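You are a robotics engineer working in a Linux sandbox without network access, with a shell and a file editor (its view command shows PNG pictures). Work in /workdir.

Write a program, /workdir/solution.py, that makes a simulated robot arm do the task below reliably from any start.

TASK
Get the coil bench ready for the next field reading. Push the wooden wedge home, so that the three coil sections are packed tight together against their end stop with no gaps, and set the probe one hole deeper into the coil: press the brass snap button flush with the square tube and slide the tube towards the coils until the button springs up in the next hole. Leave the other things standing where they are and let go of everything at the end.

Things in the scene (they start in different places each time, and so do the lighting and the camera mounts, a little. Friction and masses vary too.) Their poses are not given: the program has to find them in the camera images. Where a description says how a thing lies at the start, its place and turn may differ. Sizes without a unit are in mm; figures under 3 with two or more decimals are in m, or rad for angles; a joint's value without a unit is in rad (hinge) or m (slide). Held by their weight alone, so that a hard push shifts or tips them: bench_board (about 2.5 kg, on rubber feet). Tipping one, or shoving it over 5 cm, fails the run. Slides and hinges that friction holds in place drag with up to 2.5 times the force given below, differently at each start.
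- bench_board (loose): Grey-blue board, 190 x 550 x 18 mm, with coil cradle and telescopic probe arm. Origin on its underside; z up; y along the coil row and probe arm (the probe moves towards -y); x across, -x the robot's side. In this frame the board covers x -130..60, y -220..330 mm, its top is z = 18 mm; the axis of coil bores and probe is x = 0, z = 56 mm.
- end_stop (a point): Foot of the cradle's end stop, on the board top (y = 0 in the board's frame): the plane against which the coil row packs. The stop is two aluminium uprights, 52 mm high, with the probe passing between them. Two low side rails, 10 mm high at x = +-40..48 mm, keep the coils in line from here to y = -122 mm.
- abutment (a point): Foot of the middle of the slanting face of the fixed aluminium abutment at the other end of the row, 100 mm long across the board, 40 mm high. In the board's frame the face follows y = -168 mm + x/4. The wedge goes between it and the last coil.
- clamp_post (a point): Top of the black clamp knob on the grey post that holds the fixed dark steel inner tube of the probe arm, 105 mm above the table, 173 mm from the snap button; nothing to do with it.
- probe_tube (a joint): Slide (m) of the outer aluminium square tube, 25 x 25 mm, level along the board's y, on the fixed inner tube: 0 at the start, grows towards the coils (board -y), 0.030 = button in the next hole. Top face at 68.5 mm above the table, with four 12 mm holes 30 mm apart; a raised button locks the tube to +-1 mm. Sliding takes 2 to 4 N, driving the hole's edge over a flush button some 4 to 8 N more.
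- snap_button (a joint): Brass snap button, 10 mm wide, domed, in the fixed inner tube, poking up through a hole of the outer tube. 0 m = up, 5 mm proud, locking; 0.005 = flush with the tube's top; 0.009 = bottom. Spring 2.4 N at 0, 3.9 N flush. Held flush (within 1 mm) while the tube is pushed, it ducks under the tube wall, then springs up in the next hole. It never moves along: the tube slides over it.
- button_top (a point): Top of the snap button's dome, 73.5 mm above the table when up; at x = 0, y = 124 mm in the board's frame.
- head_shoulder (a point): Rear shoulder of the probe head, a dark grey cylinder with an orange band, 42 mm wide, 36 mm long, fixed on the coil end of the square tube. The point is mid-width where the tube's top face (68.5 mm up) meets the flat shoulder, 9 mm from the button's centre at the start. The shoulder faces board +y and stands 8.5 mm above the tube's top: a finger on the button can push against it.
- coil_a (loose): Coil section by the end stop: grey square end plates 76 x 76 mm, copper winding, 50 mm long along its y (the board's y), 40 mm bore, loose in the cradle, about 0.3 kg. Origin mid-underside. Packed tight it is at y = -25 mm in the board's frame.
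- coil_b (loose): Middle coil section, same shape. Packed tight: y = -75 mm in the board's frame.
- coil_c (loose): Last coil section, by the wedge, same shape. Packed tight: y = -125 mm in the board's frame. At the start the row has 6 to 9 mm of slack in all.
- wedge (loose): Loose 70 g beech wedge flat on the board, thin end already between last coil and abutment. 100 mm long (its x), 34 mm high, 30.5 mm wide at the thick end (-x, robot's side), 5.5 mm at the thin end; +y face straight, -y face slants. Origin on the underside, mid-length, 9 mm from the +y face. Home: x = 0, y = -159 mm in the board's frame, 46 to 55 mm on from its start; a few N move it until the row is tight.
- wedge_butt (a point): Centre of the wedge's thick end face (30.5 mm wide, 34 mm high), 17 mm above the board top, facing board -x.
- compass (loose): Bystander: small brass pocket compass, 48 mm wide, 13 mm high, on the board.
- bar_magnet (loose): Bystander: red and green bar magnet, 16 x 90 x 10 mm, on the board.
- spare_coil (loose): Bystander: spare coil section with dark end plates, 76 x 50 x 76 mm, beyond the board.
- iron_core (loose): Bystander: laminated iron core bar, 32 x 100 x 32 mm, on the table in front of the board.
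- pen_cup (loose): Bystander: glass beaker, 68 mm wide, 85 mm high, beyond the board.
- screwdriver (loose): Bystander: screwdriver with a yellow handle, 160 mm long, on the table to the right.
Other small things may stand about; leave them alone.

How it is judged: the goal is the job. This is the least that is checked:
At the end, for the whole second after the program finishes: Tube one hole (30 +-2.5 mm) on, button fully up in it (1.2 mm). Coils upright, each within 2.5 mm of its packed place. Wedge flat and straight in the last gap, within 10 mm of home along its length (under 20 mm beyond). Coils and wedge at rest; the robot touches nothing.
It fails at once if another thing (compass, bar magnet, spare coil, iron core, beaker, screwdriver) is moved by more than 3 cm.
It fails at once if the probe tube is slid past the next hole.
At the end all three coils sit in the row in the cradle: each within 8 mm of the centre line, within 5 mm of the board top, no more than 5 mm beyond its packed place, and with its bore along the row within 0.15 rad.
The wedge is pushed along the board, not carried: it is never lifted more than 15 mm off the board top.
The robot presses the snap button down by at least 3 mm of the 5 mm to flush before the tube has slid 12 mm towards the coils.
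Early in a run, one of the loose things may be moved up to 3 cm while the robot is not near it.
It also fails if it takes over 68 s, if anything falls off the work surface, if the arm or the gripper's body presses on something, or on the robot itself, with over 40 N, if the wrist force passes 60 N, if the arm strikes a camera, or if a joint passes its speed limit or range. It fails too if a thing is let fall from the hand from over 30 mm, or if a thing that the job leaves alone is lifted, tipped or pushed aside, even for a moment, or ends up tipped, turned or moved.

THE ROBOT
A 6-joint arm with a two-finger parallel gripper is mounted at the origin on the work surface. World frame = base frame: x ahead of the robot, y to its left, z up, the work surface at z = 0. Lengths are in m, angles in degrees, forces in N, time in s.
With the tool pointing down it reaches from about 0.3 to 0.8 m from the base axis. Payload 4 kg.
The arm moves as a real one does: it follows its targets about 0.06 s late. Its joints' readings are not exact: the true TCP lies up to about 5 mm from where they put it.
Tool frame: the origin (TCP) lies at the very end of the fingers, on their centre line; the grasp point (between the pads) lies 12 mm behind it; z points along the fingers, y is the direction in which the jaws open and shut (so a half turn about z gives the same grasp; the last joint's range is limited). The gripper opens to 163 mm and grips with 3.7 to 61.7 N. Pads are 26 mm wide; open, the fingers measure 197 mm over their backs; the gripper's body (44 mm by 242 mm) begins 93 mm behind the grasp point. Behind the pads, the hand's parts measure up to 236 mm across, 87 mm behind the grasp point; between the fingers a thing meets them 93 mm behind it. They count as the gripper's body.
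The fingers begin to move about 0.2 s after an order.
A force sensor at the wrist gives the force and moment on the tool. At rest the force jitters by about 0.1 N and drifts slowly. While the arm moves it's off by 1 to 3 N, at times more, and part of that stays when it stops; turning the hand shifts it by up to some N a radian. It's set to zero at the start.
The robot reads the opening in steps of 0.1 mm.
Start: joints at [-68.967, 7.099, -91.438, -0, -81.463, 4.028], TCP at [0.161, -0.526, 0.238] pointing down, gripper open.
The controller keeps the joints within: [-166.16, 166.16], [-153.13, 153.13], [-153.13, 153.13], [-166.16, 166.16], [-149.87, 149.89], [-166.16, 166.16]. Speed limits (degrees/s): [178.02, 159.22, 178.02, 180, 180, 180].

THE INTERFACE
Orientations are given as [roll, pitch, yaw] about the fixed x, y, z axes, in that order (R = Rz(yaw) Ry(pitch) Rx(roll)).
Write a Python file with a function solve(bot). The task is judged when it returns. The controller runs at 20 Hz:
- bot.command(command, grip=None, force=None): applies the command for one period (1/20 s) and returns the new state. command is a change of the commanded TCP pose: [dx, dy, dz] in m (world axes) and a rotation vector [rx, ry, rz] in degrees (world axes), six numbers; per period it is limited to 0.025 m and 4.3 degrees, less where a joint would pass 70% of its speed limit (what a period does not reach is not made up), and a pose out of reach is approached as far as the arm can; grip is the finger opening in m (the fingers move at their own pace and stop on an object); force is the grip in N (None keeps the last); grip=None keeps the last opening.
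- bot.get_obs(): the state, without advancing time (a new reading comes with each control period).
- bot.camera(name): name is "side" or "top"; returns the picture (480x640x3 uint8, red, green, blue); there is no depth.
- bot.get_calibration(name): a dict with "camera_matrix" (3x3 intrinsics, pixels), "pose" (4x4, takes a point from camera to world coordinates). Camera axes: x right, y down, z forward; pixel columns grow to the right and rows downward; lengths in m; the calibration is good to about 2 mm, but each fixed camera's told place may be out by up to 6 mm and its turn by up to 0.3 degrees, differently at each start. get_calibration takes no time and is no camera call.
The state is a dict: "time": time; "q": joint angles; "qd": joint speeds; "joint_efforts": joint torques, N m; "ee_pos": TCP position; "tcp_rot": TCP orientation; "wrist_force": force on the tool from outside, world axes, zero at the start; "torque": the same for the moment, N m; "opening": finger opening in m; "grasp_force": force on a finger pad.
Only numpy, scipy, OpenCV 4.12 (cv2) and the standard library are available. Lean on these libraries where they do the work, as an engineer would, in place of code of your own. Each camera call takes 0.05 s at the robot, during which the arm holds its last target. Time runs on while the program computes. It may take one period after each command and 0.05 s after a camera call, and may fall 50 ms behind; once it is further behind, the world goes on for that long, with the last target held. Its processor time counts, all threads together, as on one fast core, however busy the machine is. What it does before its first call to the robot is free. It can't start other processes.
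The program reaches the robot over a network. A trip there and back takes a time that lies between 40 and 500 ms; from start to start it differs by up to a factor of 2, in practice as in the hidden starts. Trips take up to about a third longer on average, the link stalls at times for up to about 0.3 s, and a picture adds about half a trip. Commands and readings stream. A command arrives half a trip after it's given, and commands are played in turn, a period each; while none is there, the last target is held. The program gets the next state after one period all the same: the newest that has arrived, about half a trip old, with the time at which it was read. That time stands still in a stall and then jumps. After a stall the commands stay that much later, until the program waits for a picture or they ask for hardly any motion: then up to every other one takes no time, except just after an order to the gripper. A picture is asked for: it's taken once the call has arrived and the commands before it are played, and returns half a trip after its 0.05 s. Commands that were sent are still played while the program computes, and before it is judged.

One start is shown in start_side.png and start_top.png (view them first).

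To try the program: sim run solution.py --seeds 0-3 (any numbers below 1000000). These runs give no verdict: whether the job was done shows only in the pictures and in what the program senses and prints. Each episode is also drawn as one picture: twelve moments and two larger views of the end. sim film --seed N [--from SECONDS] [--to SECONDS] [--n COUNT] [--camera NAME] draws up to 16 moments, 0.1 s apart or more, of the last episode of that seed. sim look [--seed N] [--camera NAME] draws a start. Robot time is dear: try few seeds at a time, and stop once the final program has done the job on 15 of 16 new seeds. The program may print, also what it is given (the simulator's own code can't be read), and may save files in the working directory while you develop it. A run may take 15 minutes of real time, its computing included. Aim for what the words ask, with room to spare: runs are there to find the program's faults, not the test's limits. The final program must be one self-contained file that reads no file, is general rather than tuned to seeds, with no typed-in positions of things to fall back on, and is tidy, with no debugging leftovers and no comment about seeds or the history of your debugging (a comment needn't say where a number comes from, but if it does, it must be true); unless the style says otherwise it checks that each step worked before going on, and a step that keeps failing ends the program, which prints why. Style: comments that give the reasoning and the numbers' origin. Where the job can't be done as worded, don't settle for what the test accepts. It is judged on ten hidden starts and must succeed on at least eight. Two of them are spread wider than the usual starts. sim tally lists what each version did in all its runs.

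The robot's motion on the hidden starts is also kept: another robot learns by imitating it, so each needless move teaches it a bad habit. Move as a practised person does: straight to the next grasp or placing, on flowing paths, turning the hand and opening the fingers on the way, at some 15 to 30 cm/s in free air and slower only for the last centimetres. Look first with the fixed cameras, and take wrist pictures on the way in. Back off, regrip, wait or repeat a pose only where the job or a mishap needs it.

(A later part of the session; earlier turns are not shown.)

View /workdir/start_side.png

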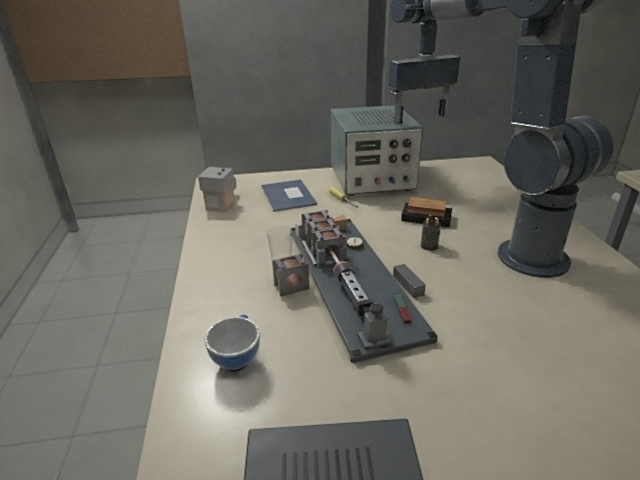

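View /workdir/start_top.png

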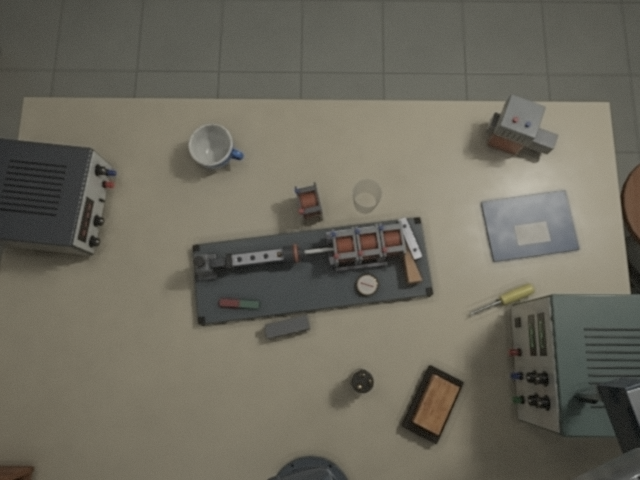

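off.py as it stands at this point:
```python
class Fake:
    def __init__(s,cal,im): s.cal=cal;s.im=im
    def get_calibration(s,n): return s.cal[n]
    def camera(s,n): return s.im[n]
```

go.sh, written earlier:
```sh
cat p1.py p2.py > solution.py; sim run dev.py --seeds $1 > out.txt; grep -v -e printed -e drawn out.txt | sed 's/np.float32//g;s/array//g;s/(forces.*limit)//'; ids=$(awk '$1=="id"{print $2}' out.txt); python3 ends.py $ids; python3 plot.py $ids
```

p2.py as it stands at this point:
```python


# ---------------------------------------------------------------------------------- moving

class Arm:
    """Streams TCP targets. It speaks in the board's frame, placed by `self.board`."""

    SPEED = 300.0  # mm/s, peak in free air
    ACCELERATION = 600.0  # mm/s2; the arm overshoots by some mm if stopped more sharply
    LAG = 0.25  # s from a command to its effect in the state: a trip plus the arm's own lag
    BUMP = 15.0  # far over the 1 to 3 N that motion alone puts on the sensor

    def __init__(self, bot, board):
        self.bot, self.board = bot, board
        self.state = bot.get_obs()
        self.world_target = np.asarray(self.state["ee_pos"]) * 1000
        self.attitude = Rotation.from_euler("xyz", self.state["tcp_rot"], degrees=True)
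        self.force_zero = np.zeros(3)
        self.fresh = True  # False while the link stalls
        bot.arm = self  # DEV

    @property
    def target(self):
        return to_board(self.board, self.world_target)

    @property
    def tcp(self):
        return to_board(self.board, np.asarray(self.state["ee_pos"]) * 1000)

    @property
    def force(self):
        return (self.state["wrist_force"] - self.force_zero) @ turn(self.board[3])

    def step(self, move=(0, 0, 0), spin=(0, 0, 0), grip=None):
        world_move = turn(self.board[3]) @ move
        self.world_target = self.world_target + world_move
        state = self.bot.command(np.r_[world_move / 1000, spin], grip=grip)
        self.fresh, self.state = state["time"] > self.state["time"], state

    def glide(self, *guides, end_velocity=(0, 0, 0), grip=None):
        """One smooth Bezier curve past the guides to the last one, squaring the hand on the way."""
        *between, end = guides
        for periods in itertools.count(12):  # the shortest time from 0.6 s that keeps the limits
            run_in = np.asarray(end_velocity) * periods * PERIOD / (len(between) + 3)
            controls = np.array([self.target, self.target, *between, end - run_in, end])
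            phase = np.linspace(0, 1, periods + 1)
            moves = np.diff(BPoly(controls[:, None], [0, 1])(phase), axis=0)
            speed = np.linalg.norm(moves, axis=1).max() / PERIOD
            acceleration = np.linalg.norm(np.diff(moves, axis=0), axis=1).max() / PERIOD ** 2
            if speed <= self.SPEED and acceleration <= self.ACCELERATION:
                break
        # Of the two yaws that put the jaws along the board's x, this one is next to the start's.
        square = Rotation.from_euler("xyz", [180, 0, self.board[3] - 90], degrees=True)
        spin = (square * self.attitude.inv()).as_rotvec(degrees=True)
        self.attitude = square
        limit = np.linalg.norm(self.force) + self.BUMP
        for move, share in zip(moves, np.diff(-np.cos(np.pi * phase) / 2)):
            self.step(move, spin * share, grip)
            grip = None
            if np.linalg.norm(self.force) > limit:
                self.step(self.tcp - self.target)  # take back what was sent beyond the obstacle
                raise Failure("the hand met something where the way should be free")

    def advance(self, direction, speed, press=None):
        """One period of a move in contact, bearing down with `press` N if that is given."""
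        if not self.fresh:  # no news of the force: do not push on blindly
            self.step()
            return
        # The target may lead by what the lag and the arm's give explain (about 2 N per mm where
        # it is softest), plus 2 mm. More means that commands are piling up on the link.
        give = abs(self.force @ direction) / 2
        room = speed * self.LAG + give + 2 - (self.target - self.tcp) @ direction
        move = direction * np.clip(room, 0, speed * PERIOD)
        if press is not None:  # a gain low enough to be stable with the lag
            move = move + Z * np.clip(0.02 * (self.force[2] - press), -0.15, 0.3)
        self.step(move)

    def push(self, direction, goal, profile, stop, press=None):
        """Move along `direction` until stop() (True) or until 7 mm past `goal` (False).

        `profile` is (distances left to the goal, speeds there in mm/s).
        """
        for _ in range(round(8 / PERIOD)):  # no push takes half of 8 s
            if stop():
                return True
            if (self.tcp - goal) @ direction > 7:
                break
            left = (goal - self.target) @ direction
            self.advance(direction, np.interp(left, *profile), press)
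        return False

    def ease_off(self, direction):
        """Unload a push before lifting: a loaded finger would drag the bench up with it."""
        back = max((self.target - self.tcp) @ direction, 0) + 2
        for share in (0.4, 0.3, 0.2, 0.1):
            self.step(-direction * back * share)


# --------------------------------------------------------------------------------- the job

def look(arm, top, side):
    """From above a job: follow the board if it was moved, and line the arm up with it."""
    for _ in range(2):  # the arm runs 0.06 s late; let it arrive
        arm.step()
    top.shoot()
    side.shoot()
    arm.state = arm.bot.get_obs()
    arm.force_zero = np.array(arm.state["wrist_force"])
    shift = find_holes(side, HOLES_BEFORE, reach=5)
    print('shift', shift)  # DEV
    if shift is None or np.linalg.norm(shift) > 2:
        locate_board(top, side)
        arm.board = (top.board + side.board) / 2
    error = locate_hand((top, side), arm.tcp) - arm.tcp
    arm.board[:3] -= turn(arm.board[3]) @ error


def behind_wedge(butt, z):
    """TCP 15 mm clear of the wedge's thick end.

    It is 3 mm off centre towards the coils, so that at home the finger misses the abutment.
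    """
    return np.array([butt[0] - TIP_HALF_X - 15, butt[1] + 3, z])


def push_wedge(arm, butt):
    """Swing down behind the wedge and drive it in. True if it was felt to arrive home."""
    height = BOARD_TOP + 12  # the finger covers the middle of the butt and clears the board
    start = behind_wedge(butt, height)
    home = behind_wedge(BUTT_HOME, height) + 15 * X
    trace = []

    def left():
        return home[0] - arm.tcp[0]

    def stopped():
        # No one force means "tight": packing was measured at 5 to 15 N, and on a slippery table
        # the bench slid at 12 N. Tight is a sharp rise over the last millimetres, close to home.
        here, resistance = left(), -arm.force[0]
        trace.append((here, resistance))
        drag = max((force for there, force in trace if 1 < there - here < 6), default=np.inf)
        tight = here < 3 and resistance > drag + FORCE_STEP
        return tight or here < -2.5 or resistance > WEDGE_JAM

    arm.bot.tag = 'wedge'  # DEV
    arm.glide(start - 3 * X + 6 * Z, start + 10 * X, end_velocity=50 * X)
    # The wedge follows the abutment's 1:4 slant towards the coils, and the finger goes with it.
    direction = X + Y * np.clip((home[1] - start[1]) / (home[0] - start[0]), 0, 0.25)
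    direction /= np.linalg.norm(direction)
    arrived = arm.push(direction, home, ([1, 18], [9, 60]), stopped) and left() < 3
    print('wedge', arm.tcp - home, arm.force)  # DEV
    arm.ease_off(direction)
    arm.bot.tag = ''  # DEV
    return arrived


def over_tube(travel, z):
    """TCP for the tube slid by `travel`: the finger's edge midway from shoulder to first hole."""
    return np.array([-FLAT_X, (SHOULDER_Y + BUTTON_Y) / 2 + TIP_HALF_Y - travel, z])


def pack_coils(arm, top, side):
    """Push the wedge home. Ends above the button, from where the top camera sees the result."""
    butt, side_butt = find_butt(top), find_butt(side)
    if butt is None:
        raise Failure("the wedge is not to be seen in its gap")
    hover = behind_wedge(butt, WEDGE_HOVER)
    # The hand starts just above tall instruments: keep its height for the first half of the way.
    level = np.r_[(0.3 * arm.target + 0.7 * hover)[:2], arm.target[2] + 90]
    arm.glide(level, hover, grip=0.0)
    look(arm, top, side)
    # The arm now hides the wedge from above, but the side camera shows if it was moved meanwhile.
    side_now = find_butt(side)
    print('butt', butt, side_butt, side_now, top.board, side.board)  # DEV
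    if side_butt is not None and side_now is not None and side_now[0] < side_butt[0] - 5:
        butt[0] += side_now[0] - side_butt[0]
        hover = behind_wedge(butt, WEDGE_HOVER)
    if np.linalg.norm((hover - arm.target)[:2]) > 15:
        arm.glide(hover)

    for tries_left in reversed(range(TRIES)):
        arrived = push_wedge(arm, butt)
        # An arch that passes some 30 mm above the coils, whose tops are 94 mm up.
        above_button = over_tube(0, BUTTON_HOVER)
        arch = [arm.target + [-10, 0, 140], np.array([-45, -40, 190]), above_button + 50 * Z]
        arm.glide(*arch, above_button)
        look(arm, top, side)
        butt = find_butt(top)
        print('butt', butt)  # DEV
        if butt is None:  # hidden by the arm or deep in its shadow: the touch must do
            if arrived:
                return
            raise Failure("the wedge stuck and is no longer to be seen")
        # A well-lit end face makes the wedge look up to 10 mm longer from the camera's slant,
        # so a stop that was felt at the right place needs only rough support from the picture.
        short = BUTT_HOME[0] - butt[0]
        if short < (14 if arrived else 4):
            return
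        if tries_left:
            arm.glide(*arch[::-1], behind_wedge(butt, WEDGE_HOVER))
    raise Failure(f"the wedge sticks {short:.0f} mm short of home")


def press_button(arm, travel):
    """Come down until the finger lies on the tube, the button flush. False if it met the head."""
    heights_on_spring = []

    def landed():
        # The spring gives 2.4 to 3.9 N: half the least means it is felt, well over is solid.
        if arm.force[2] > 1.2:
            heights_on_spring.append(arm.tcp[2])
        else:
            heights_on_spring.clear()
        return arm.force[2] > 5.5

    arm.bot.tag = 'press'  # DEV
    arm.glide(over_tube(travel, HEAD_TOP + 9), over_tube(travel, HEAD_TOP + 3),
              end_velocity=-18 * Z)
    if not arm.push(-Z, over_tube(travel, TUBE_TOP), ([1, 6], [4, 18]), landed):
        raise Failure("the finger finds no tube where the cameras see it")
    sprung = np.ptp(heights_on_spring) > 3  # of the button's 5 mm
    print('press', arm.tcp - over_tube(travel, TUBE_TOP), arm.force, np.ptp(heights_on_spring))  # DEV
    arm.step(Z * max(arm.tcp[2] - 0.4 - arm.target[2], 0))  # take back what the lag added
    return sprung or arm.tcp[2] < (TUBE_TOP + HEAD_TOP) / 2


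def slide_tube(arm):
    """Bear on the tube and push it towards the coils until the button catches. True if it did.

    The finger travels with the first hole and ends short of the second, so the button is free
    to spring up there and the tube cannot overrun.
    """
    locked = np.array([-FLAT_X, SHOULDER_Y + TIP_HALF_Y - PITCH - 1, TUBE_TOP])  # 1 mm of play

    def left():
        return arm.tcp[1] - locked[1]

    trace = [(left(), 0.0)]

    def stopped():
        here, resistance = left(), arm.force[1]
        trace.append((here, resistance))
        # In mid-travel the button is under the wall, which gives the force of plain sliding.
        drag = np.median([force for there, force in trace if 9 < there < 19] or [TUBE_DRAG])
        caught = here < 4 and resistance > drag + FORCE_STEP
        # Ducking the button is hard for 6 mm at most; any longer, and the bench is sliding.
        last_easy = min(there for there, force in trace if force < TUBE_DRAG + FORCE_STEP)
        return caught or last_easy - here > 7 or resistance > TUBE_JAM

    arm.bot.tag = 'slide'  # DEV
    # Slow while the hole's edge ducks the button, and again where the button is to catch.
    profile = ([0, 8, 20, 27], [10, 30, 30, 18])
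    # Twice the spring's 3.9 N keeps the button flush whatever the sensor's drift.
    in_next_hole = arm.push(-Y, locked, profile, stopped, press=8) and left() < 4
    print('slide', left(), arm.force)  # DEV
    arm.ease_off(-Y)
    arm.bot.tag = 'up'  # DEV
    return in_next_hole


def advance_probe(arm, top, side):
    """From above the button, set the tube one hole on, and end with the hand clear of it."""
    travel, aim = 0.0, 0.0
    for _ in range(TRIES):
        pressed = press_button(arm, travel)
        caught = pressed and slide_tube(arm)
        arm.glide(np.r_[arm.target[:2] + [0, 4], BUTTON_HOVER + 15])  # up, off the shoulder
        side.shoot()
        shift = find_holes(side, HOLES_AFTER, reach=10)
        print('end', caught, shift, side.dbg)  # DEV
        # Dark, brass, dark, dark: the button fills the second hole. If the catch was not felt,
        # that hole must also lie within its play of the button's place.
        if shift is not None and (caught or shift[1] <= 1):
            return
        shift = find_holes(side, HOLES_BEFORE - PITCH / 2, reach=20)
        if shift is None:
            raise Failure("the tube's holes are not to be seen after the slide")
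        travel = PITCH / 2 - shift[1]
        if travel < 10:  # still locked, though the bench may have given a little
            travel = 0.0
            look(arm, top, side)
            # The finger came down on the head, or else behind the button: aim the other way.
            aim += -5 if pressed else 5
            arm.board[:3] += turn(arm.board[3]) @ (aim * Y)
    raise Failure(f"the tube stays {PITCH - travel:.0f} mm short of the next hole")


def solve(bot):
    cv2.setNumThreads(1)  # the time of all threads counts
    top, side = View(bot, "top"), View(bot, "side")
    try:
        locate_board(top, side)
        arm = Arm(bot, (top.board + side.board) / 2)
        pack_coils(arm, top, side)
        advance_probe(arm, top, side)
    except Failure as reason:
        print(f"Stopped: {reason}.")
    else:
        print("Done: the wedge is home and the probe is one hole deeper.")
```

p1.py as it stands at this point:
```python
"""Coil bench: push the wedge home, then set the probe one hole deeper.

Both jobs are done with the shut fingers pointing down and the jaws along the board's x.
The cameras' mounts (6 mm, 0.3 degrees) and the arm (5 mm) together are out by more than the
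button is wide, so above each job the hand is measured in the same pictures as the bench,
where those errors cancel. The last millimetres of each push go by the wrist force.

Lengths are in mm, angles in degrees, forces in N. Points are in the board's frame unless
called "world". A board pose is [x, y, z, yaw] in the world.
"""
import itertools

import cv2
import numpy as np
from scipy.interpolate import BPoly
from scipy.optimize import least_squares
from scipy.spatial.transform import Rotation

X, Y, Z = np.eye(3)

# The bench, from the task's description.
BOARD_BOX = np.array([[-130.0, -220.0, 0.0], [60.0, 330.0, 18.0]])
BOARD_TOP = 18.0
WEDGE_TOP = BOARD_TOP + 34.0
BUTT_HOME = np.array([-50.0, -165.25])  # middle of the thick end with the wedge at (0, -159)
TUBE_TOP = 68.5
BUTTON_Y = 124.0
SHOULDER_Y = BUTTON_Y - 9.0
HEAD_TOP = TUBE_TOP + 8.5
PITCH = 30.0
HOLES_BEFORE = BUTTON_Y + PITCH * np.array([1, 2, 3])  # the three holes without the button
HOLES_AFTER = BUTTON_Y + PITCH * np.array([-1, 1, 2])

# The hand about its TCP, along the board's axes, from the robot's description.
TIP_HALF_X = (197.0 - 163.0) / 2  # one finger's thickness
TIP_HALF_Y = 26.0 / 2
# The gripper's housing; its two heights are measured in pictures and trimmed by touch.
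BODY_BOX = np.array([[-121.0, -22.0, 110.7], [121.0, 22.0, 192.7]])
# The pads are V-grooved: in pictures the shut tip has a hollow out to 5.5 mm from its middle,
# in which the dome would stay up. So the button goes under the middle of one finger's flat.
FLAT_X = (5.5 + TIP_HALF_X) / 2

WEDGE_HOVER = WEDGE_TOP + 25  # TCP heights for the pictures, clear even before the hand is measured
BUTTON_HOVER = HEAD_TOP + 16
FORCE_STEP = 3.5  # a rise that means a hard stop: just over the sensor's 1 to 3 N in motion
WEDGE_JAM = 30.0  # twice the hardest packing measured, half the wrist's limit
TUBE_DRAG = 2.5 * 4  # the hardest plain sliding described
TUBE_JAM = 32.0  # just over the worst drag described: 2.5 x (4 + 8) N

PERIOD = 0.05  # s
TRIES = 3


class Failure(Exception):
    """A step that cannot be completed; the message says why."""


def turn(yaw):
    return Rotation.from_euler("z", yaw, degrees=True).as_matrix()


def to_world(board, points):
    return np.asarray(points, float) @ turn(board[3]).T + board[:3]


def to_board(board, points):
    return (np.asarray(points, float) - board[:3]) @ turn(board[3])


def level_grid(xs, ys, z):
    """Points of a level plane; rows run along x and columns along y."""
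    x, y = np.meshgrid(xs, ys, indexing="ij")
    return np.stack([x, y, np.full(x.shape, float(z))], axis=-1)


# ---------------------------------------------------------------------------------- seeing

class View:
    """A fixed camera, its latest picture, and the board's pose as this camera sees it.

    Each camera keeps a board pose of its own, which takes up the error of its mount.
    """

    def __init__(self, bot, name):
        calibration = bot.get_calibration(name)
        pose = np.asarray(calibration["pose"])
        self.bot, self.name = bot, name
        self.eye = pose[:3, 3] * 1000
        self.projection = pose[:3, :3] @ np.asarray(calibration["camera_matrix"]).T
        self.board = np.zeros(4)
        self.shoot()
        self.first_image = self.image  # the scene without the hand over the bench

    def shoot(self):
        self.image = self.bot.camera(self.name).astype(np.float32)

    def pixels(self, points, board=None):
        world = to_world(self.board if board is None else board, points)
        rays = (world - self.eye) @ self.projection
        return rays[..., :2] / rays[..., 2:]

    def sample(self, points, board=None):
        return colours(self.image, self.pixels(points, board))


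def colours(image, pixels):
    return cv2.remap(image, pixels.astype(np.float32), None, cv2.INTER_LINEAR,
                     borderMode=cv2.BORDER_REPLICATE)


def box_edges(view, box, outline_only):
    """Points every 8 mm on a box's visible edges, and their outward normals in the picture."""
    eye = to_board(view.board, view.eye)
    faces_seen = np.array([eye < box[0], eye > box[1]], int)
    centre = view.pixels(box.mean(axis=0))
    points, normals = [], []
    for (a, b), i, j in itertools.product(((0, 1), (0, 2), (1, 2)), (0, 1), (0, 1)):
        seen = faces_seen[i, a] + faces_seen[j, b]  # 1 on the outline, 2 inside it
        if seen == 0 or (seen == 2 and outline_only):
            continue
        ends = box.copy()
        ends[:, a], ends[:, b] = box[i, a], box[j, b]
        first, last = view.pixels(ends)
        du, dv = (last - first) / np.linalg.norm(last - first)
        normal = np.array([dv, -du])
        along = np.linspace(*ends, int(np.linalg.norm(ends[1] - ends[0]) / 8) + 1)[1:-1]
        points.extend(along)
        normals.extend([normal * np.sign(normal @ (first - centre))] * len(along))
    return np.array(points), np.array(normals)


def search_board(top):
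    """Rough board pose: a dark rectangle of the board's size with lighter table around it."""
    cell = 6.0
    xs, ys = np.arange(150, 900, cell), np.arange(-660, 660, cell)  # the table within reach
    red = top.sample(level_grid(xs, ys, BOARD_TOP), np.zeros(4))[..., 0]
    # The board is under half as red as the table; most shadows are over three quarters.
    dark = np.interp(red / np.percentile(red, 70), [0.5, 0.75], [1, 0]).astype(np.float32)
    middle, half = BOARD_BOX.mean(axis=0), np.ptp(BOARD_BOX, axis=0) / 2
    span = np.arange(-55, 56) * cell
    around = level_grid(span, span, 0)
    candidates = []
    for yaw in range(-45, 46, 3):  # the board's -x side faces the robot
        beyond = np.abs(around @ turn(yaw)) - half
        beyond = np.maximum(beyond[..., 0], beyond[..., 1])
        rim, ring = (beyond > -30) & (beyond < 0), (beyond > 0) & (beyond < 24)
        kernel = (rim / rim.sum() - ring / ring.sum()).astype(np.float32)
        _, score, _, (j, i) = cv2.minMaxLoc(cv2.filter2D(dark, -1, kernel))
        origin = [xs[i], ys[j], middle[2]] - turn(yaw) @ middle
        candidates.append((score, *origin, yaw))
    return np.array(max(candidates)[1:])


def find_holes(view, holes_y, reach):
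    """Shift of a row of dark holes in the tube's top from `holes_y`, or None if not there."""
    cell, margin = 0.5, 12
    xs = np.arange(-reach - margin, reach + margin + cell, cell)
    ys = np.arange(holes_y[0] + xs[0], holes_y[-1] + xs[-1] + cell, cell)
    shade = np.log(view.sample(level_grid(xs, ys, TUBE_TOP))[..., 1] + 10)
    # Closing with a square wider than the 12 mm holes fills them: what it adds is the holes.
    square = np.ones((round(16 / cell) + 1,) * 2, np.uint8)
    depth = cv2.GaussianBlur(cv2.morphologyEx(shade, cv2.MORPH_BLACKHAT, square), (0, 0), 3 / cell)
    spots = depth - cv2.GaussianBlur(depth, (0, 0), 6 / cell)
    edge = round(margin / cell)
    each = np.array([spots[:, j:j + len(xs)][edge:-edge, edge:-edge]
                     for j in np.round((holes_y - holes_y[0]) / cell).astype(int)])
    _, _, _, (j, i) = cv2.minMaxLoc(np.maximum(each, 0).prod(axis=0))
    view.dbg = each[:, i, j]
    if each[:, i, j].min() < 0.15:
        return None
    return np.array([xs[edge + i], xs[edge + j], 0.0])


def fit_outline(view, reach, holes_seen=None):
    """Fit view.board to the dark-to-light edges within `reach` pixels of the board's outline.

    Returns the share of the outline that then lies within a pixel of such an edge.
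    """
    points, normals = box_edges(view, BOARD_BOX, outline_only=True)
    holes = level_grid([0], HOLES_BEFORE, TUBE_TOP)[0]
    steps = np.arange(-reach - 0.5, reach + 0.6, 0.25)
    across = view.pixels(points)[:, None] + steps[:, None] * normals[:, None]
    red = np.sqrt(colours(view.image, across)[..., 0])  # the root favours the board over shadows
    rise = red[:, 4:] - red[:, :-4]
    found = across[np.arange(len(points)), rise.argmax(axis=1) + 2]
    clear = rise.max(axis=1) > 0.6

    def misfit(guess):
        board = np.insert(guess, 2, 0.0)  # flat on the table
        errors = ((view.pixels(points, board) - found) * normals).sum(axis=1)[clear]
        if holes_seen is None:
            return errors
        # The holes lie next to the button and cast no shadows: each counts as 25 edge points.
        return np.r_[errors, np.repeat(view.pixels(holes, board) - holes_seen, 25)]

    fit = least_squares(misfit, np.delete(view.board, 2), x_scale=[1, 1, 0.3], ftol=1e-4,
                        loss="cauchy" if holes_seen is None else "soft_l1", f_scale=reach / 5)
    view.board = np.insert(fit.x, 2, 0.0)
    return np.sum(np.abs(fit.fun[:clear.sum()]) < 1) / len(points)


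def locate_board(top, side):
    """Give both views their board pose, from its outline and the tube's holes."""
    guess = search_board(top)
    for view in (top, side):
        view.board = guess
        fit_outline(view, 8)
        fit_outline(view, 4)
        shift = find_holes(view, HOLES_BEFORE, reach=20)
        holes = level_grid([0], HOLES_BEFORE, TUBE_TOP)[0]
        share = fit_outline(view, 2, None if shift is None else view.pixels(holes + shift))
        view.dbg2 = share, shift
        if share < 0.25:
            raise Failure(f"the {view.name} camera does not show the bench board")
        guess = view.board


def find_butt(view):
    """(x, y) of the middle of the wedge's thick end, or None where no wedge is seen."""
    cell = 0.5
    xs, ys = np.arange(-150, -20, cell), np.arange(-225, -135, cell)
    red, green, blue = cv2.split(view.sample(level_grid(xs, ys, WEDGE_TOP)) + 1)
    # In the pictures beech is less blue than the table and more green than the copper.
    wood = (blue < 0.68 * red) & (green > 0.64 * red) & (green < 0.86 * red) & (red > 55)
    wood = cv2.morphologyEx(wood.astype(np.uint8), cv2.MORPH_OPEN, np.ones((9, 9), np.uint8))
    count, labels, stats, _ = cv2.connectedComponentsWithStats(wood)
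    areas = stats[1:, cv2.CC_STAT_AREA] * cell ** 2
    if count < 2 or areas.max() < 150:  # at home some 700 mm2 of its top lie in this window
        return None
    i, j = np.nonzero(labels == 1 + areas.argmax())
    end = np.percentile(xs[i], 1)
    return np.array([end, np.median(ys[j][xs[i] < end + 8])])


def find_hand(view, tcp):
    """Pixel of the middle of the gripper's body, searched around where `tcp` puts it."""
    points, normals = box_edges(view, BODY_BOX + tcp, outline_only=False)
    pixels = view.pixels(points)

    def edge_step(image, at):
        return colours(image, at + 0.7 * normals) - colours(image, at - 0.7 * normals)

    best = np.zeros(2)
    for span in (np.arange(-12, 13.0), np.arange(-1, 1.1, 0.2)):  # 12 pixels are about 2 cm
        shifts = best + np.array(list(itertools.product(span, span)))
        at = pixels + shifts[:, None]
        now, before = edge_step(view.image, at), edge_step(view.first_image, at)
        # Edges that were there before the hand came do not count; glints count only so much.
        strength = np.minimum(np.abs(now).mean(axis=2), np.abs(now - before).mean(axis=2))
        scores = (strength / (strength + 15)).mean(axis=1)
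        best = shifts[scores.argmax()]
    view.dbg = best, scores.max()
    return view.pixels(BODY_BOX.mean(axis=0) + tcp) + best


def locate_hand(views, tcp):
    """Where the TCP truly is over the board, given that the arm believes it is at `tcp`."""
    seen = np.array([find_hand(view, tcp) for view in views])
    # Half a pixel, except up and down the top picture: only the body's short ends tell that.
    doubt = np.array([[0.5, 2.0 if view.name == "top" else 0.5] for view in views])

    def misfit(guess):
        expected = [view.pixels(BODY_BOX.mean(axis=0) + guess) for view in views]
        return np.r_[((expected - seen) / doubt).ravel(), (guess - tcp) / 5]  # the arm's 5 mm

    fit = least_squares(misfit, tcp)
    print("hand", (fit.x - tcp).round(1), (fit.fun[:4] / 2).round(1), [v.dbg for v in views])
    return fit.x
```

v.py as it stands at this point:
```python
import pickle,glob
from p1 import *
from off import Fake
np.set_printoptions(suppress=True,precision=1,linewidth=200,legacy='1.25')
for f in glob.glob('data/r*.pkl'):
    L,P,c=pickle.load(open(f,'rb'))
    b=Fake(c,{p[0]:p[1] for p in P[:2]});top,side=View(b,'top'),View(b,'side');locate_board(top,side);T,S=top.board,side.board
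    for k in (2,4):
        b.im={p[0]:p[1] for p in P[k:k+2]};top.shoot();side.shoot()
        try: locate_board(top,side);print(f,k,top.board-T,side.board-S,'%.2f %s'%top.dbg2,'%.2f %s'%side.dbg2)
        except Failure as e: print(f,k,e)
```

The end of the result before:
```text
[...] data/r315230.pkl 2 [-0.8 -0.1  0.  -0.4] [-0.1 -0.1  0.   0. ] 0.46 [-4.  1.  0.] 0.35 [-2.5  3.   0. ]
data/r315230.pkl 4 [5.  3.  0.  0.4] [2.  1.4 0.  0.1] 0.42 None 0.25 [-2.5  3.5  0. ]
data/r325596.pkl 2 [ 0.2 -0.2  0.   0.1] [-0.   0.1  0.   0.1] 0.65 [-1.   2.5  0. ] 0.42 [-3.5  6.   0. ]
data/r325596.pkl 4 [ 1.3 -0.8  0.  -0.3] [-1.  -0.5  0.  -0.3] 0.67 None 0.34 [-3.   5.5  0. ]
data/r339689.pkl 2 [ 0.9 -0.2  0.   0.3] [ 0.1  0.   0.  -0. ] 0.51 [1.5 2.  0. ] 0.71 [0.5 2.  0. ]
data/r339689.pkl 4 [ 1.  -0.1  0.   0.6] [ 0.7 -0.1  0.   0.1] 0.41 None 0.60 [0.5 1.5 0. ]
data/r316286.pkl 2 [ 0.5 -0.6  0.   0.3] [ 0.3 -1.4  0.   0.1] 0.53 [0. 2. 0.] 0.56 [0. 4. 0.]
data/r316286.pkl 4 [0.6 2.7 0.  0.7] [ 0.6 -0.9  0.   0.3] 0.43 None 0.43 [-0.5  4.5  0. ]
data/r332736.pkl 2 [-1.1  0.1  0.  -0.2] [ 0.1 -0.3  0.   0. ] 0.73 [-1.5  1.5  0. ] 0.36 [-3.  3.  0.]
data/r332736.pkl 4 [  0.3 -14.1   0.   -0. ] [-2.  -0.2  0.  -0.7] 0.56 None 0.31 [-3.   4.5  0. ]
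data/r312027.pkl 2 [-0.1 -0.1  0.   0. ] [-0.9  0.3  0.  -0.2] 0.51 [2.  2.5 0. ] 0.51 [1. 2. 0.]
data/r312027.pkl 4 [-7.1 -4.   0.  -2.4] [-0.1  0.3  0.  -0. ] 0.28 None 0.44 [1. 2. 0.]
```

```bash
cd /workdir; python3 - <<'E'
def rep(a,b):
    global s
    assert s.count(a)==1,a
    s=s.replace(a,b)
s=open('p2.py').read()
rep("""    if shift is None or np.linalg.norm(shift) > 2:
        locate_board(top, side)
        arm.board = (top.board + side.board) / 2
""","""    if shift is None or np.linalg.norm(shift) > 2:  # over a pixel: the board has moved
        # The arm now hides much of it from above, so the side camera's measure serves for all.
        top_before, side_before = top.board, side.board
        locate_board(top, [side])
        moved = side.board - side_before
        top.board, arm.board = top_before + moved, arm.board + moved
""")
rep("        locate_board(top, side)\n","        locate_board(top, [top, side])\n")
open('p2.py','w').write(s)
s=open('p1.py').read()
rep('''def locate_board(top, side):
    """Give both views their''','''def locate_board(top, views):
    """Give the views their''')
rep("for view in (top, side):\n        view.board = guess\n        fit_outline(view, 8)","for view in views:\n        view.board = guess\n        fit_outline(view, 10)")
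rep("if share < 0.25:","if shift is None and share < 0.25:")
open('p1.py','w').write(s)
E
sed -i 's/locate_board(top,side)/locate_board(top,[top,side])/' ends.py hv.py v.py; sed -i 's/try: locate_board(top,\[top,side\])/try: locate_board(top,[side])/' v.py; python3 v.py; sed 's/dev.py/dev2.py/' go.sh > go2.sh; bash go2.sh 5,6,8,10
```

View /workdir/pics/b.png

```text
data/r326660.pkl 2 [0. 0. 0. 0.] [-0.1  0.   0.  -0. ] 0.88 [0.  1.5 0. ] 0.56 [-1.   4.5  0. ]
data/r326660.pkl 4 [0. 0. 0. 0.] [ 0.5 -0.2  0.   0.1] 0.88 [0.  1.5 0. ] 0.48 [-1.   4.5  0. ]
data/r315230.pkl 2 [0. 0. 0. 0.] [-0.2 -0.1  0.  -0. ] 0.47 [-4.   1.5  0. ] 0.34 [-2.5  3.   0. ]
data/r315230.pkl 4 [0. 0. 0. 0.] [2.1 1.4 0.  0.1] 0.47 [-4.   1.5  0. ] 0.24 [-2.5  3.5  0. ]
data/r325596.pkl 2 [0. 0. 0. 0.] [-0.1  0.5  0.   0.1] 0.86 [-1.   0.5  0. ] 0.42 [-3.5  6.   0. ]
data/r325596.pkl 4 [0. 0. 0. 0.] [-1.  -0.1  0.  -0.3] 0.86 [-1.   0.5  0. ] 0.36 [-3.   5.5  0. ]
data/r339689.pkl 2 [0. 0. 0. 0.] [-0.1  0.   0.   0. ] 0.64 [1.5 2.  0. ] 0.71 [0.5 2.  0. ]
data/r339689.pkl 4 [0. 0. 0. 0.] [0.6 0.1 0.  0.1] 0.64 [1.5 2.  0. ] 0.61 [0.5 2.  0. ]
data/r316286.pkl 2 [0. 0. 0. 0.] [ 0.1 -1.3  0.   0.2] 0.58 [ 0. -2.  0.] 0.56 [0. 4. 0.]
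data/r316286.pkl 4 [0. 0. 0. 0.] [ 0.6 -0.8  0.   0.3] 0.58 [ 0. -2.  0.] 0.45 [0.  4.5 0. ]
data/r332736.pkl 2 [0. 0. 0. 0.] [0.1 0.1 0.  0. ] 0.87 [-1.  1.  0.] 0.38 [-3.  3.  0.]
data/r332736.pkl 4 [0. 0. 0. 0.] [-2.2  0.5  0.  -0.7] 0.87 [-1.  1.  0.] 0.30 [-3.   4.5  0. ]
data/r312027.pkl 2 [0. 0. 0. 0.] [-1.   0.1  0.  -0.2] 0.17 [13.  3.  0.] 0.51 [1. 2. 0.]
data/r312027.pkl 4 [0. 0. 0. 0.] [-0.1 -0.1  0.  -0. ] 0.17 [13.  3.  0.] 0.44 [1. 2. 0.]
seed 5: ran (17.72 s, 0.1 s of it while the program computed)
  peaks : {'wrist_N': 24.59, 'joint_speed': 0.27}
    id 325184
    shift [-1.5  0.5  0. ]
    hand [ 1.2 -2.2  0.3] [-0.  -0.1  0.1  0. ] [(([ 1.2, -0.2]), (0.29254892)), (([-0.6, -0.4]), (0.5043896))]
    butt [-103. -173.] [ -97.5 -160.5] [ -97. -159.] [622.01 -14.18   0.    -4.89] [624.72 -13.24   0.    -4.79]
    wedge [ 0.01 -1.58  0.49] [-9.61 -0.11  3.66]
    shift [-1.   0.5  0. ]
    hand [0.  0.2 1.4] [ 0.   0.1 -0.   0. ] [(([-0.2, -0.8]), (0.41885006)), (([-0. , -0.6]), (0.5176662))]
    butt [ -52.  -162.5]
    press [ 0.36 -0.26  8.19] [-1.27 -0.32  7.26] 0.0
    end False None [0.01 0.31 0.29]
    shift [-1.   0.5  0. ]
    hand [ 0.4 -7.7  0.1] [-0.1  0.1 -0.   0. ] [(([ 4.2, -0.2]), (0.4365152)), (([-0.4, -1.8]), (0.512682))]
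    press [ 0.26 -0.38  0.21] [-1.56 -0.44  6.07] 4.581038180001812
    slide 3.2480431095136595 [ 1.51 10.25  7.19]
    end True [-1.  1.  0.] [0.42 0.49 0.52]
    Done: the wedge is home and the probe is one hole deeper.
seed 6: ran (22.22 s, 0.1 s of it while the program computed)
  peaks : {'wrist_N': 31.96, 'joint_speed': 0.23}
    id 352350
    shift [-0.5  0.5  0. ]
    hand [-1.4 -3.   1.2] [-0.1  0.  -0.1  0. ] [(([1.8, 0.6]), (0.2767304)), (([ 0.4, -0.8]), (0.5625202))]
    butt [-100.  -173.5] [-101.5 -159.5] [-101.5 -163. ] [ 596.47 -132.03    0.     -2.46] [ 597.03 -128.23    0.     -2.78]
    wedge [-0.92 -0.5  -0.03] [-14.79   3.73   7.6 ]
    shift [0.  0.5 0. ]
    hand [0.9 0.1 1.1] [-0.   0.8 -0.2 -0. ] [(([-0. , -3.8]), (0.30073008)), (([-0.2, -0.4]), (0.5952724))]
    butt [ -46.5 -164. ]
    press [ 0.23 -0.13  0.76] [-2.41 -0.23  6.11] 0.038827956872651725
    slide 23.826261893805395 [ 1.58 18.96  6.51]
    end False None [0.01 0.04 0.03]
    press [ 0.29 -0.54  0.75] [-2.67 -0.08  6.63] 0.038429500719772136
    slide 13.055289051200305 [ 0.27 19.29  6.53]
    end False None [0.15 0.46 0.4 ]
    press [ 0.26 -0.47  0.75] [-1.93 -0.03  6.25] 0.0593727569996787
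    slide 3.524010387256709 [ 1.09 21.23 11.19]
    end True None [0.07 0.38 0.39]
    Stopped: the tube stays -1 mm short of the next hole.
seed 8: ran (16.53 s, 0.21 s of it while the program computed)
  peaks : {'wrist_N': 22.3, 'joint_speed': 0.24}
    id 347183
    shift None
    hand [ -2.1 -10.4   2.5] [-0.2 -0.1  0.   0. ] [(([5.8, 0.8]), (0.37506694)), (([-0.8, -2.6]), (0.6443522))]
    butt [ -99.5 -174.5] [ -95.  -156.5] [ -96.5 -157. ] [546.1   63.54   0.     6.59] [540.88  57.94   0.     6.63]
    wedge [-0.96 -1.46  0.06] [-11.41   0.28   3.67]
    shift [-0.5  0.   0. ]
    hand [3.4 3.7 0.5] [ 0.1 -0.2  0.1 -0. ] [(([-2.2, -1. ]), (0.3911332)), (([-1.,  1.]), (0.54093724))]
    butt [ -47.5 -164.5]
    press [ 0.25 -0.33  1.5 ] [-0.57 -0.33  6.59] 4.574253822534217
    slide 0.1149083779173452 [-0.76 11.42  8.08]
    end True [ 0.  -1.5  0. ] [0.77 0.56 0.53]
    Done: the wedge is home and the probe is one hole deeper.
seed 10: ran (22.41 s, 0.1 s of it while the program computed)
  peaks : {'wrist_N': 20.4, 'joint_speed': 0.26}
    id 352037
    shift [-0.5  0.   0. ]
    hand [1.  0.5 0.1] [ 0.  -0.1  0.1  0. ] [(([-0.2, -0. ]), (0.2716212)), (([-0.4, -0. ]), (0.48012242))]
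    butt [-100.5 -172.5] [ -97.5 -154. ] [ -97.42 -152.5 ] [549.67 -96.     0.    -8.11] [550.92 -86.61   0.    -7.8 ]
    wedge [-24.91  -4.22   0.55] [-3.6   1.32 -0.2 ]
    shift [-0.5  0.5  0. ]
    hand [0.6 1.9 1.4] [0. 0. 0. 0.] [(([-1. , -0.6]), (0.4007643)), (([-0.2, -0.2]), (0.4703198))]
    butt [ -61.  -164.5]
    wedge [0.89 1.27 0.03] [-15.26   2.81   7.27]
    shift [0.  0.5 0. ]
    hand [0.5 0.4 0.7] [ 0.   0.1 -0.   0. ] [(([-0.2, -0.6]), (0.36222368)), (([-0.2, -0.2]), (0.47049502))]
    butt [ -47.5 -162.5]
    press [ 0.32 -0.37  0.63] [-1.7  -0.5   8.61] 4.226527684190202
    slide 0.6839339115744565 [ 0.23 12.16  7.17]
    end True [ 0.5 -0.5  0. ] [0.19 0.27 0.26]
    Done: the wedge is home and the probe is one hole deeper.
4 run
325184 board shift [ 0.47289297 -0.39979178]
352350 board shift [27.51581    1.9550887]
347183 board shift [-0.8593812   0.29492992]
352037 board shift [ 0.683917  -0.7841711]
```

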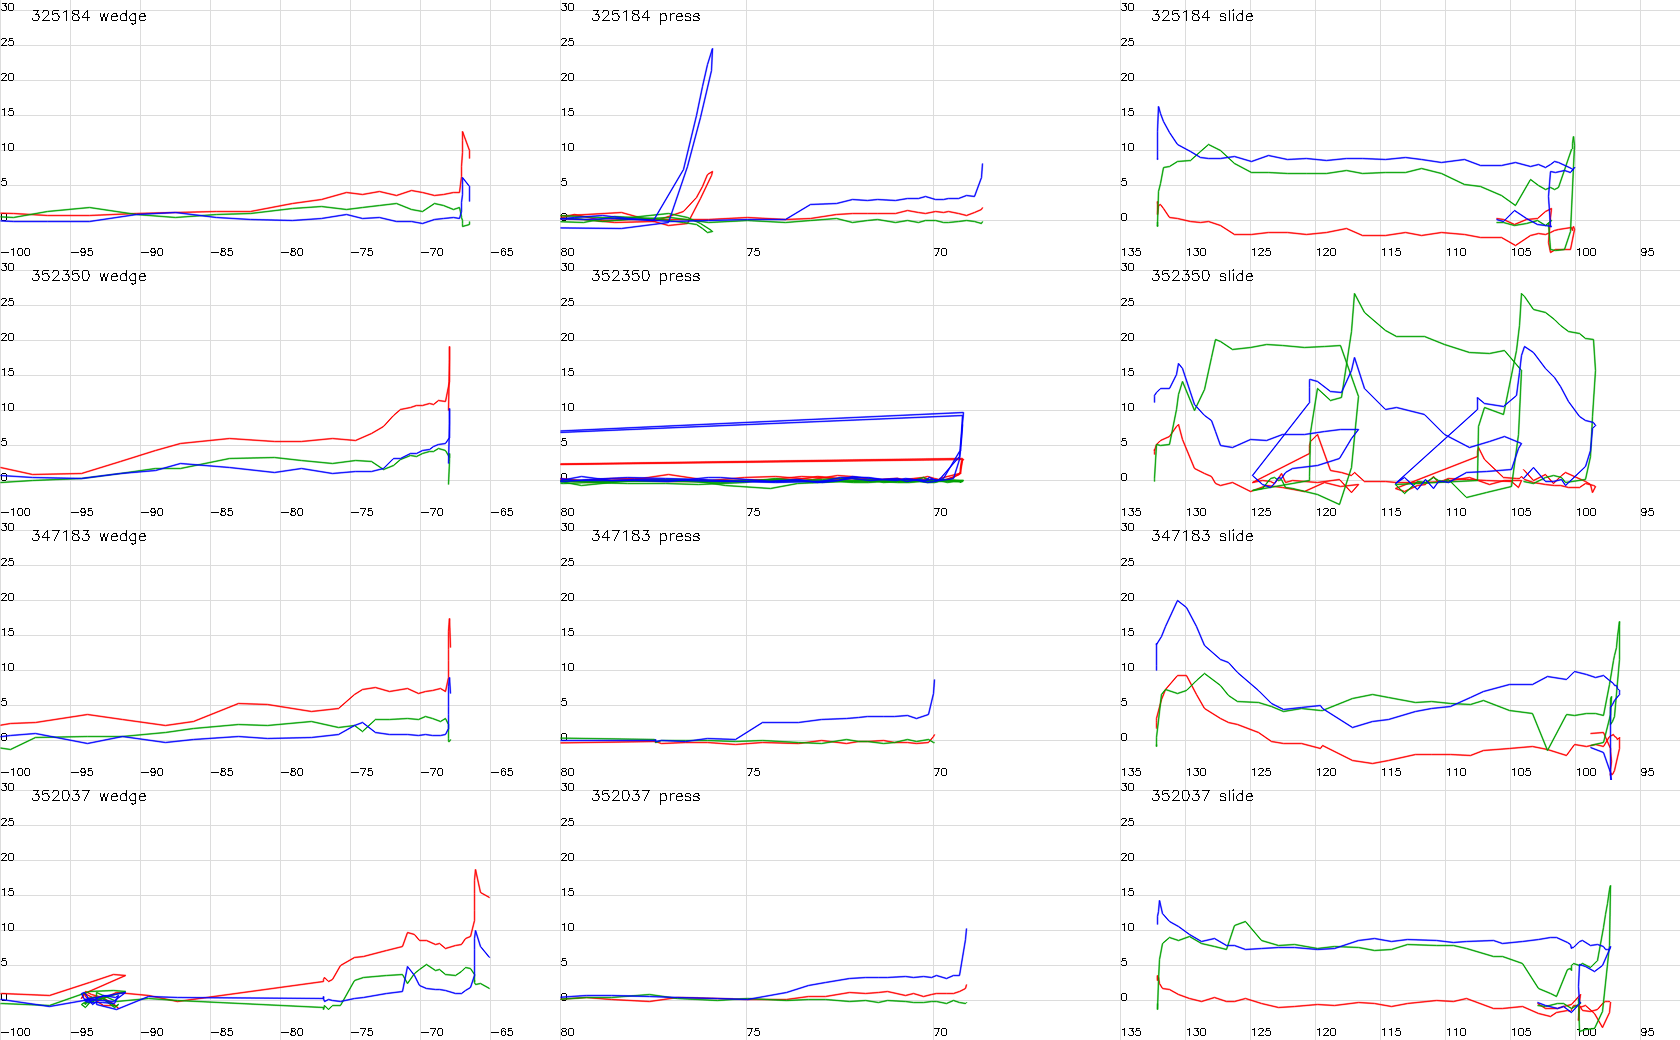

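```bash
cd /workdir; python3 - <<'E'
def rep(a,b):
    global s
    assert s.count(a)==1,a
    s=s.replace(a,b)
s=open('p1.py').read()
i=s.index("    view.dbg = each");j=s.index("def find_butt")
s=s[:i]+'''    found = each[:, i, j]
    view.dbg = found  # DEV
    # Open holes score 0.2 to 0.8 in the pictures, and much alike; the button's scores far less.
    if found.min() < max(0.1, 0.4 * found.max()):
        return None
    return np.array([xs[edge + i], xs[edge + j], 0.0])


def fit_board(view, guess):
    """Set view.board from a rough pose: the tube's holes pin it and the outline turns it."""
    view.board = guess
    shift = find_holes(view, HOLES_BEFORE, reach=32)  # the guess's error plus both cameras'
    if shift is None:
        raise Failure(f"the {view.name} camera does not show the bench with its probe tube")
    holes = level_grid([0], HOLES_BEFORE, TUBE_TOP)[0]
    holes_seen, pivot = view.pixels(holes + shift), to_world(guess, holes[1] + shift)
    points, normals = box_edges(view, BOARD_BOX, outline_only=True)
    steps = np.arange(-2.5, 2.6, 0.25)  # pixels; searching wider would find the rims of shadows

    def edges(board):
        """Per outline point, the strongest dark-to-light step over one pixel, and its place."""
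        across = view.pixels(points, board)[:, None] + steps[:, None] * normals[:, None]
        red = np.sqrt(colours(view.image, across)[..., 0])  # the root favours the darker edge
        rise = red[:, 4:] - red[:, :-4]
        return rise.max(axis=1), across[np.arange(len(points)), rise.argmax(axis=1) + 2]

    swung = [np.r_[pivot - turn(yaw) @ holes[1], yaw] for yaw in guess[3] + np.arange(-5, 5.1, 0.5)]
    board = max(swung, key=lambda pose: edges(pose)[0].sum())

    def misfit(x_y_yaw, rise, found):
        pose = np.insert(x_y_yaw, 2, 0.0)  # flat on the table
        outline = ((view.pixels(points, pose) - found) * normals).sum(axis=1)
        # A rise under 0.6 is noise. The holes lie next to the button and are not widened by
        # shadows as the outline is, so each counts as 25 outline points.
        return np.r_[outline[rise > 0.6], np.repeat(view.pixels(holes, pose) - holes_seen, 25)]

    for _ in range(2):
        fit = least_squares(misfit, np.delete(board, 2), args=edges(board), loss="soft_l1",
                            f_scale=0.4, x_scale=[1, 1, 0.3], ftol=1e-4)
        board = np.insert(fit.x, 2, 0.0)
    view.board = board


def locate_board(top, views):  # DEV
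    g = search_board(top)  # DEV
    for v in views: fit_board(v, g); g = v.board  # DEV
'''+s[j:]
rep("    view.dbg = best, scores.max()\n","    view.dbg = best, scores.max()  # DEV\n")
rep("for v in views])\n","for v in views])  # DEV\n")
open('p1.py','w').write(s)
s=open('p2.py').read()
rep("locate_board(top, [side])","fit_board(side, search_board(top))")
rep("        locate_board(top, [top, side])\n","        fit_board(top, search_board(top))\n        fit_board(side, top.board)\n")
rep("-0.15, 0.3)","-0.15, 0.2)")
rep('''"""Come down until the finger lies on the tube, the button flush. False if it met the head."""''','''"""Come down until the finger meets something solid. True if the button gave way first."""''')
rep("""    sprung = np.ptp(heights_on_spring) > 3  # of the button's 5 mm\n""","")
rep("    return sprung or arm.tcp[2] < (TUBE_TOP + HEAD_TOP) / 2\n","    return np.ptp(heights_on_spring) > 1.5  # of the button's 5 mm; a stall may hide the rest\n")
rep("""        pressed = press_button(arm, travel)
        caught = pressed and slide_tube(arm)
""","""        pressed = press_button(arm, travel)
        on_head = not pressed and arm.tcp[2] > (TUBE_TOP + HEAD_TOP) / 2
        # Pushing a locked tube would shove the bench. Once under way, the button stays down.
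        unlocked = pressed or (travel > 0 and not on_head)
        caught = unlocked and slide_tube(arm)
""")
rep("""        if travel < 10:  # still locked, though the bench may have given a little
            travel = 0.0
            look(arm, top, side)
            # The finger came down on the head, or else behind the button: aim the other way.
            aim += -5 if pressed else 5
""","""        if travel < PITCH / 2:  # still locked, though the bench may have given a little
            travel = 0.0
            look(arm, top, side)
            # The finger came down on the head, or else behind the button: aim the other way.
            aim += 5 if on_head else -5
""")
rep("caught = here < 4 and","caught = here < 7 and");rep("press=8) and left() < 4","press=8) and left() < 7")
rep("""f"the tube stays {PITCH - travel:.0f} mm short of the next hole\"""","""f"the button is not in the next hole after {TRIES} tries\"""")
open('p2.py','w').write(s)
E
cat > v2.py <<'E'
import pickle,time
from p1 import *
from off import Fake
np.set_printoptions(suppress=True,precision=2,linewidth=200);rg=np.random.default_rng(0)
for s in range(12):
    d=pickle.load(open(f'data/s{s}.pkl','rb'))
    b=Fake({c:d[c+'_cal'] for c in('top','side')},{c:d[c][0] for c in('top','side')})
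    top,side=View(b,'top'),View(b,'side');locate_board(top,[top,side]);T,S=top.board,side.board;E=[]
    for k in range(10):
        g=T+rg.uniform(-1,1,4)*[10,12,0,3];fit_board(top,g);fit_board(side,g);E.append(np.r_[top.board-T,side.board-S])
    print(s,T,S-T,np.abs(E).max(0))
E
python3 v2.py; sed -i "s/,'%.2f %s'%top.dbg2,'%.2f %s'%side.dbg2//" v.py; python3 v.py; bash go2.sh 6-7
```

```text
0 [539.55 143.85   0.    -0.43] [-4.44  1.02  0.    0.26] [0.18 0.24 0.   0.08 0.38 0.23 0.   0.17]
1 [533.28 153.88   0.    10.57] [ 5.11 -6.95  0.   -0.07] [0.21 0.32 0.   0.07 0.38 0.26 0.   0.11]
2 [578.58 -89.09   0.    -9.31] [2.76 8.19 0.   0.24] [0.14 0.19 0.   0.04 0.18 0.26 0.   0.08]
3 [555.41 -34.73   0.     1.49] [-0.54  1.45  0.    0.36] [0.44 0.33 0.   0.07 0.19 0.11 0.   0.09]
4 [583.24 -19.54   0.    -9.65] [7.03 5.57 0.   0.28] [0.19 0.36 0.   0.07 0.3  0.53 0.   0.1 ]
5 [621.8  -14.26   0.    -4.91] [2.85 1.23 0.   0.16] [0.3  0.23 0.   0.07 0.66 0.46 0.   0.12]
6 [ 596.49 -132.36    0.     -2.49] [ 0.42  3.97  0.   -0.3 ] [0.14 0.31 0.   0.06 0.34 0.24 0.   0.03]
7 [532.41 139.15   0.    -6.33] [4.39 3.02 0.   0.19] [0.26 0.31 0.   0.14 0.35 0.31 0.   0.09]
8 [546.04  63.64   0.     6.57] [-5.26 -5.79  0.    0.02] [0.1  0.26 0.   0.05 0.19 0.27 0.   0.1 ]
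9 [665.67 -73.49   0.     6.45] [ 0.45 12.3   0.    0.45] [0.19 0.2  0.   0.11 0.15 0.22 0.   0.08]
10 [549.7  -95.97   0.    -8.14] [1.05 9.02 0.   0.33] [0.18 0.19 0.   0.08 0.25 0.44 0.   0.11]
11 [553.09 -10.02   0.    -9.85] [12.17 -4.49  0.    0.01] [0.15 0.28 0.   0.06 0.49 0.27 0.   0.07]
data/r325184.pkl 2 [0. 0. 0. 0.] [ 0.1 -0.1  0.  -0. ]
data/r325184.pkl 4 [0. 0. 0. 0.] [-0.  -0.   0.  -0.1]
data/r326660.pkl 2 [0. 0. 0. 0.] [-0.   0.2  0.   0. ]
data/r326660.pkl 4 [0. 0. 0. 0.] [ 0.4 -0.2  0.   0.1]
data/r352350.pkl 2 [0. 0. 0. 0.] [-0.1  0.1  0.  -0. ]
data/r352350.pkl 4 [0. 0. 0. 0.] [ 0.1 -0.   0.  -0.1]
data/r315230.pkl 2 [0. 0. 0. 0.] [-0.4 -0.1  0.  -0.1]
data/r315230.pkl 4 [0. 0. 0. 0.] [ 1.5  1.2  0.  -0.1]
data/r325596.pkl 2 [0. 0. 0. 0.] [0.1 0.1 0.  0.1]
data/r325596.pkl 4 [0. 0. 0. 0.] [-1.8 -0.2  0.  -0.5]
data/r339689.pkl 2 [0. 0. 0. 0.] [0.2 0.2 0.  0.1]
data/r339689.pkl 4 [0. 0. 0. 0.] [0.6 0.3 0.  0. ]
data/r316286.pkl 2 [0. 0. 0. 0.] [ 0.2 -0.4  0.   0.2]
data/r316286.pkl 4 [0. 0. 0. 0.] [ 0.6 -0.4  0.   0.3]
data/r332736.pkl 2 [0. 0. 0. 0.] [0.1 0.1 0.  0. ]
data/r332736.pkl 4 [0. 0. 0. 0.] [-1.4  0.6  0.  -0.4]
data/r347183.pkl 2 [0. 0. 0. 0.] [-0.   0.1  0.   0. ]
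data/r347183.pkl 4 [0. 0. 0. 0.] [-1.  -0.2  0.  -0.3]
data/r312027.pkl 2 [0. 0. 0. 0.] [-0.6  0.5  0.  -0.2]
data/r312027.pkl 4 [0. 0. 0. 0.] [-0.4  0.3  0.  -0.1]
data/r352037.pkl 2 [0. 0. 0. 0.] [0.2 0.4 0.  0. ]
data/r352037.pkl 4 [0. 0. 0. 0.] [-0.1  0.4  0.  -0.1]
seed 6: ran (19.07 s, 0.1 s of it while the program computed)
  peaks : {'wrist_N': 21.99, 'joint_speed': 0.23}
    id 352350
    shift [-0.5  0.5  0. ]
    hand [-1.4 -2.6  1.4] [-0.1  0.  -0.1  0. ] [(([1.6, 0.6]), (0.27716872)), (([ 0.4, -0.8]), (0.55995923))]
    butt [-100.  -173.5] [-101.5 -159.5] [-101.5 -163.5] [ 596.49 -132.36    0.     -2.49] [ 596.91 -128.39    0.     -2.79]
    wedge [-0.79 -0.44 -0.04] [-16.35   3.8    8.43]
    shift [0.  0.5 0. ]
    hand [ 0.6 -0.4  1.8] [-0.   0.4 -0.1  0. ] [(([ 0.2, -2.2]), (0.30850285)), (([-0.2, -0.8]), (0.600917))]
    butt [ -46.5 -164. ]
    press [ 0.23 -0.21  1.49] [-2.94 -0.19  7.41] 0.09256574822543939
    end False None [0.02 0.11 0.11]
    shift [0.  0.5 0. ]
    hand [-0.5 13.3 -0.1] [ 0.2  0.5 -0.1 -0.1] [(([-7.2, -2. ]), (0.30534735)), (([1. , 2.6]), (0.5452103))]
    press [ 0.41 -0.41  1.39] [-0.85  0.88  8.19] 3.2739252316684
    slide -6.675515498136264 [ 1.18 10.6   7.26]
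    end True [-0.5 -0.5  0. ] [0.35 0.4  0.45]
    Done: the wedge is home and the probe is one hole deeper.
seed 7: ran (15.52 s, 0.11 s of it while the program computed)
  peaks : {'wrist_N': 16.56, 'joint_speed': 0.3}
    id 312027
    shift [0. 0. 0.]
    hand [ 1.6 -0.9  2.6] [ 0.  -0.2  0.1  0.1] [(([ 0.6, -0.2]), (0.46355623)), (([-0.8, -1.2]), (0.5761271))]
    butt [ -91.5 -173.5] [ -89.  -161.5] [ -89.  -162.5] [532.41 139.15   0.    -6.33] [536.8  142.17   0.    -6.14]
    wedge [ 0.28 -1.74  0.53] [-11.05   2.38   4.26]
    shift [0. 0. 0.]
    hand [0.3 0.1 1.2] [ 0.  -0.1  0.   0. ] [(([-0.2,  0.2]), (0.4741061)), (([-0.2, -0.6]), (0.6090393))]
    butt [ -49.5 -160. ]
    press [ 0.33 -0.33  2.21] [-0.97 -1.01  8.01] 4.592341396364617
    slide 0.8399759400192011 [ 1.3  11.37  6.39]
    end True [0. 0. 0.] [0.52 0.54 0.53]
    Done: the wedge is home and the probe is one hole deeper.
2 run
352350 board shift [-0.91460574  0.21747543]
312027 board shift [-0.23620552  0.16522628]
```

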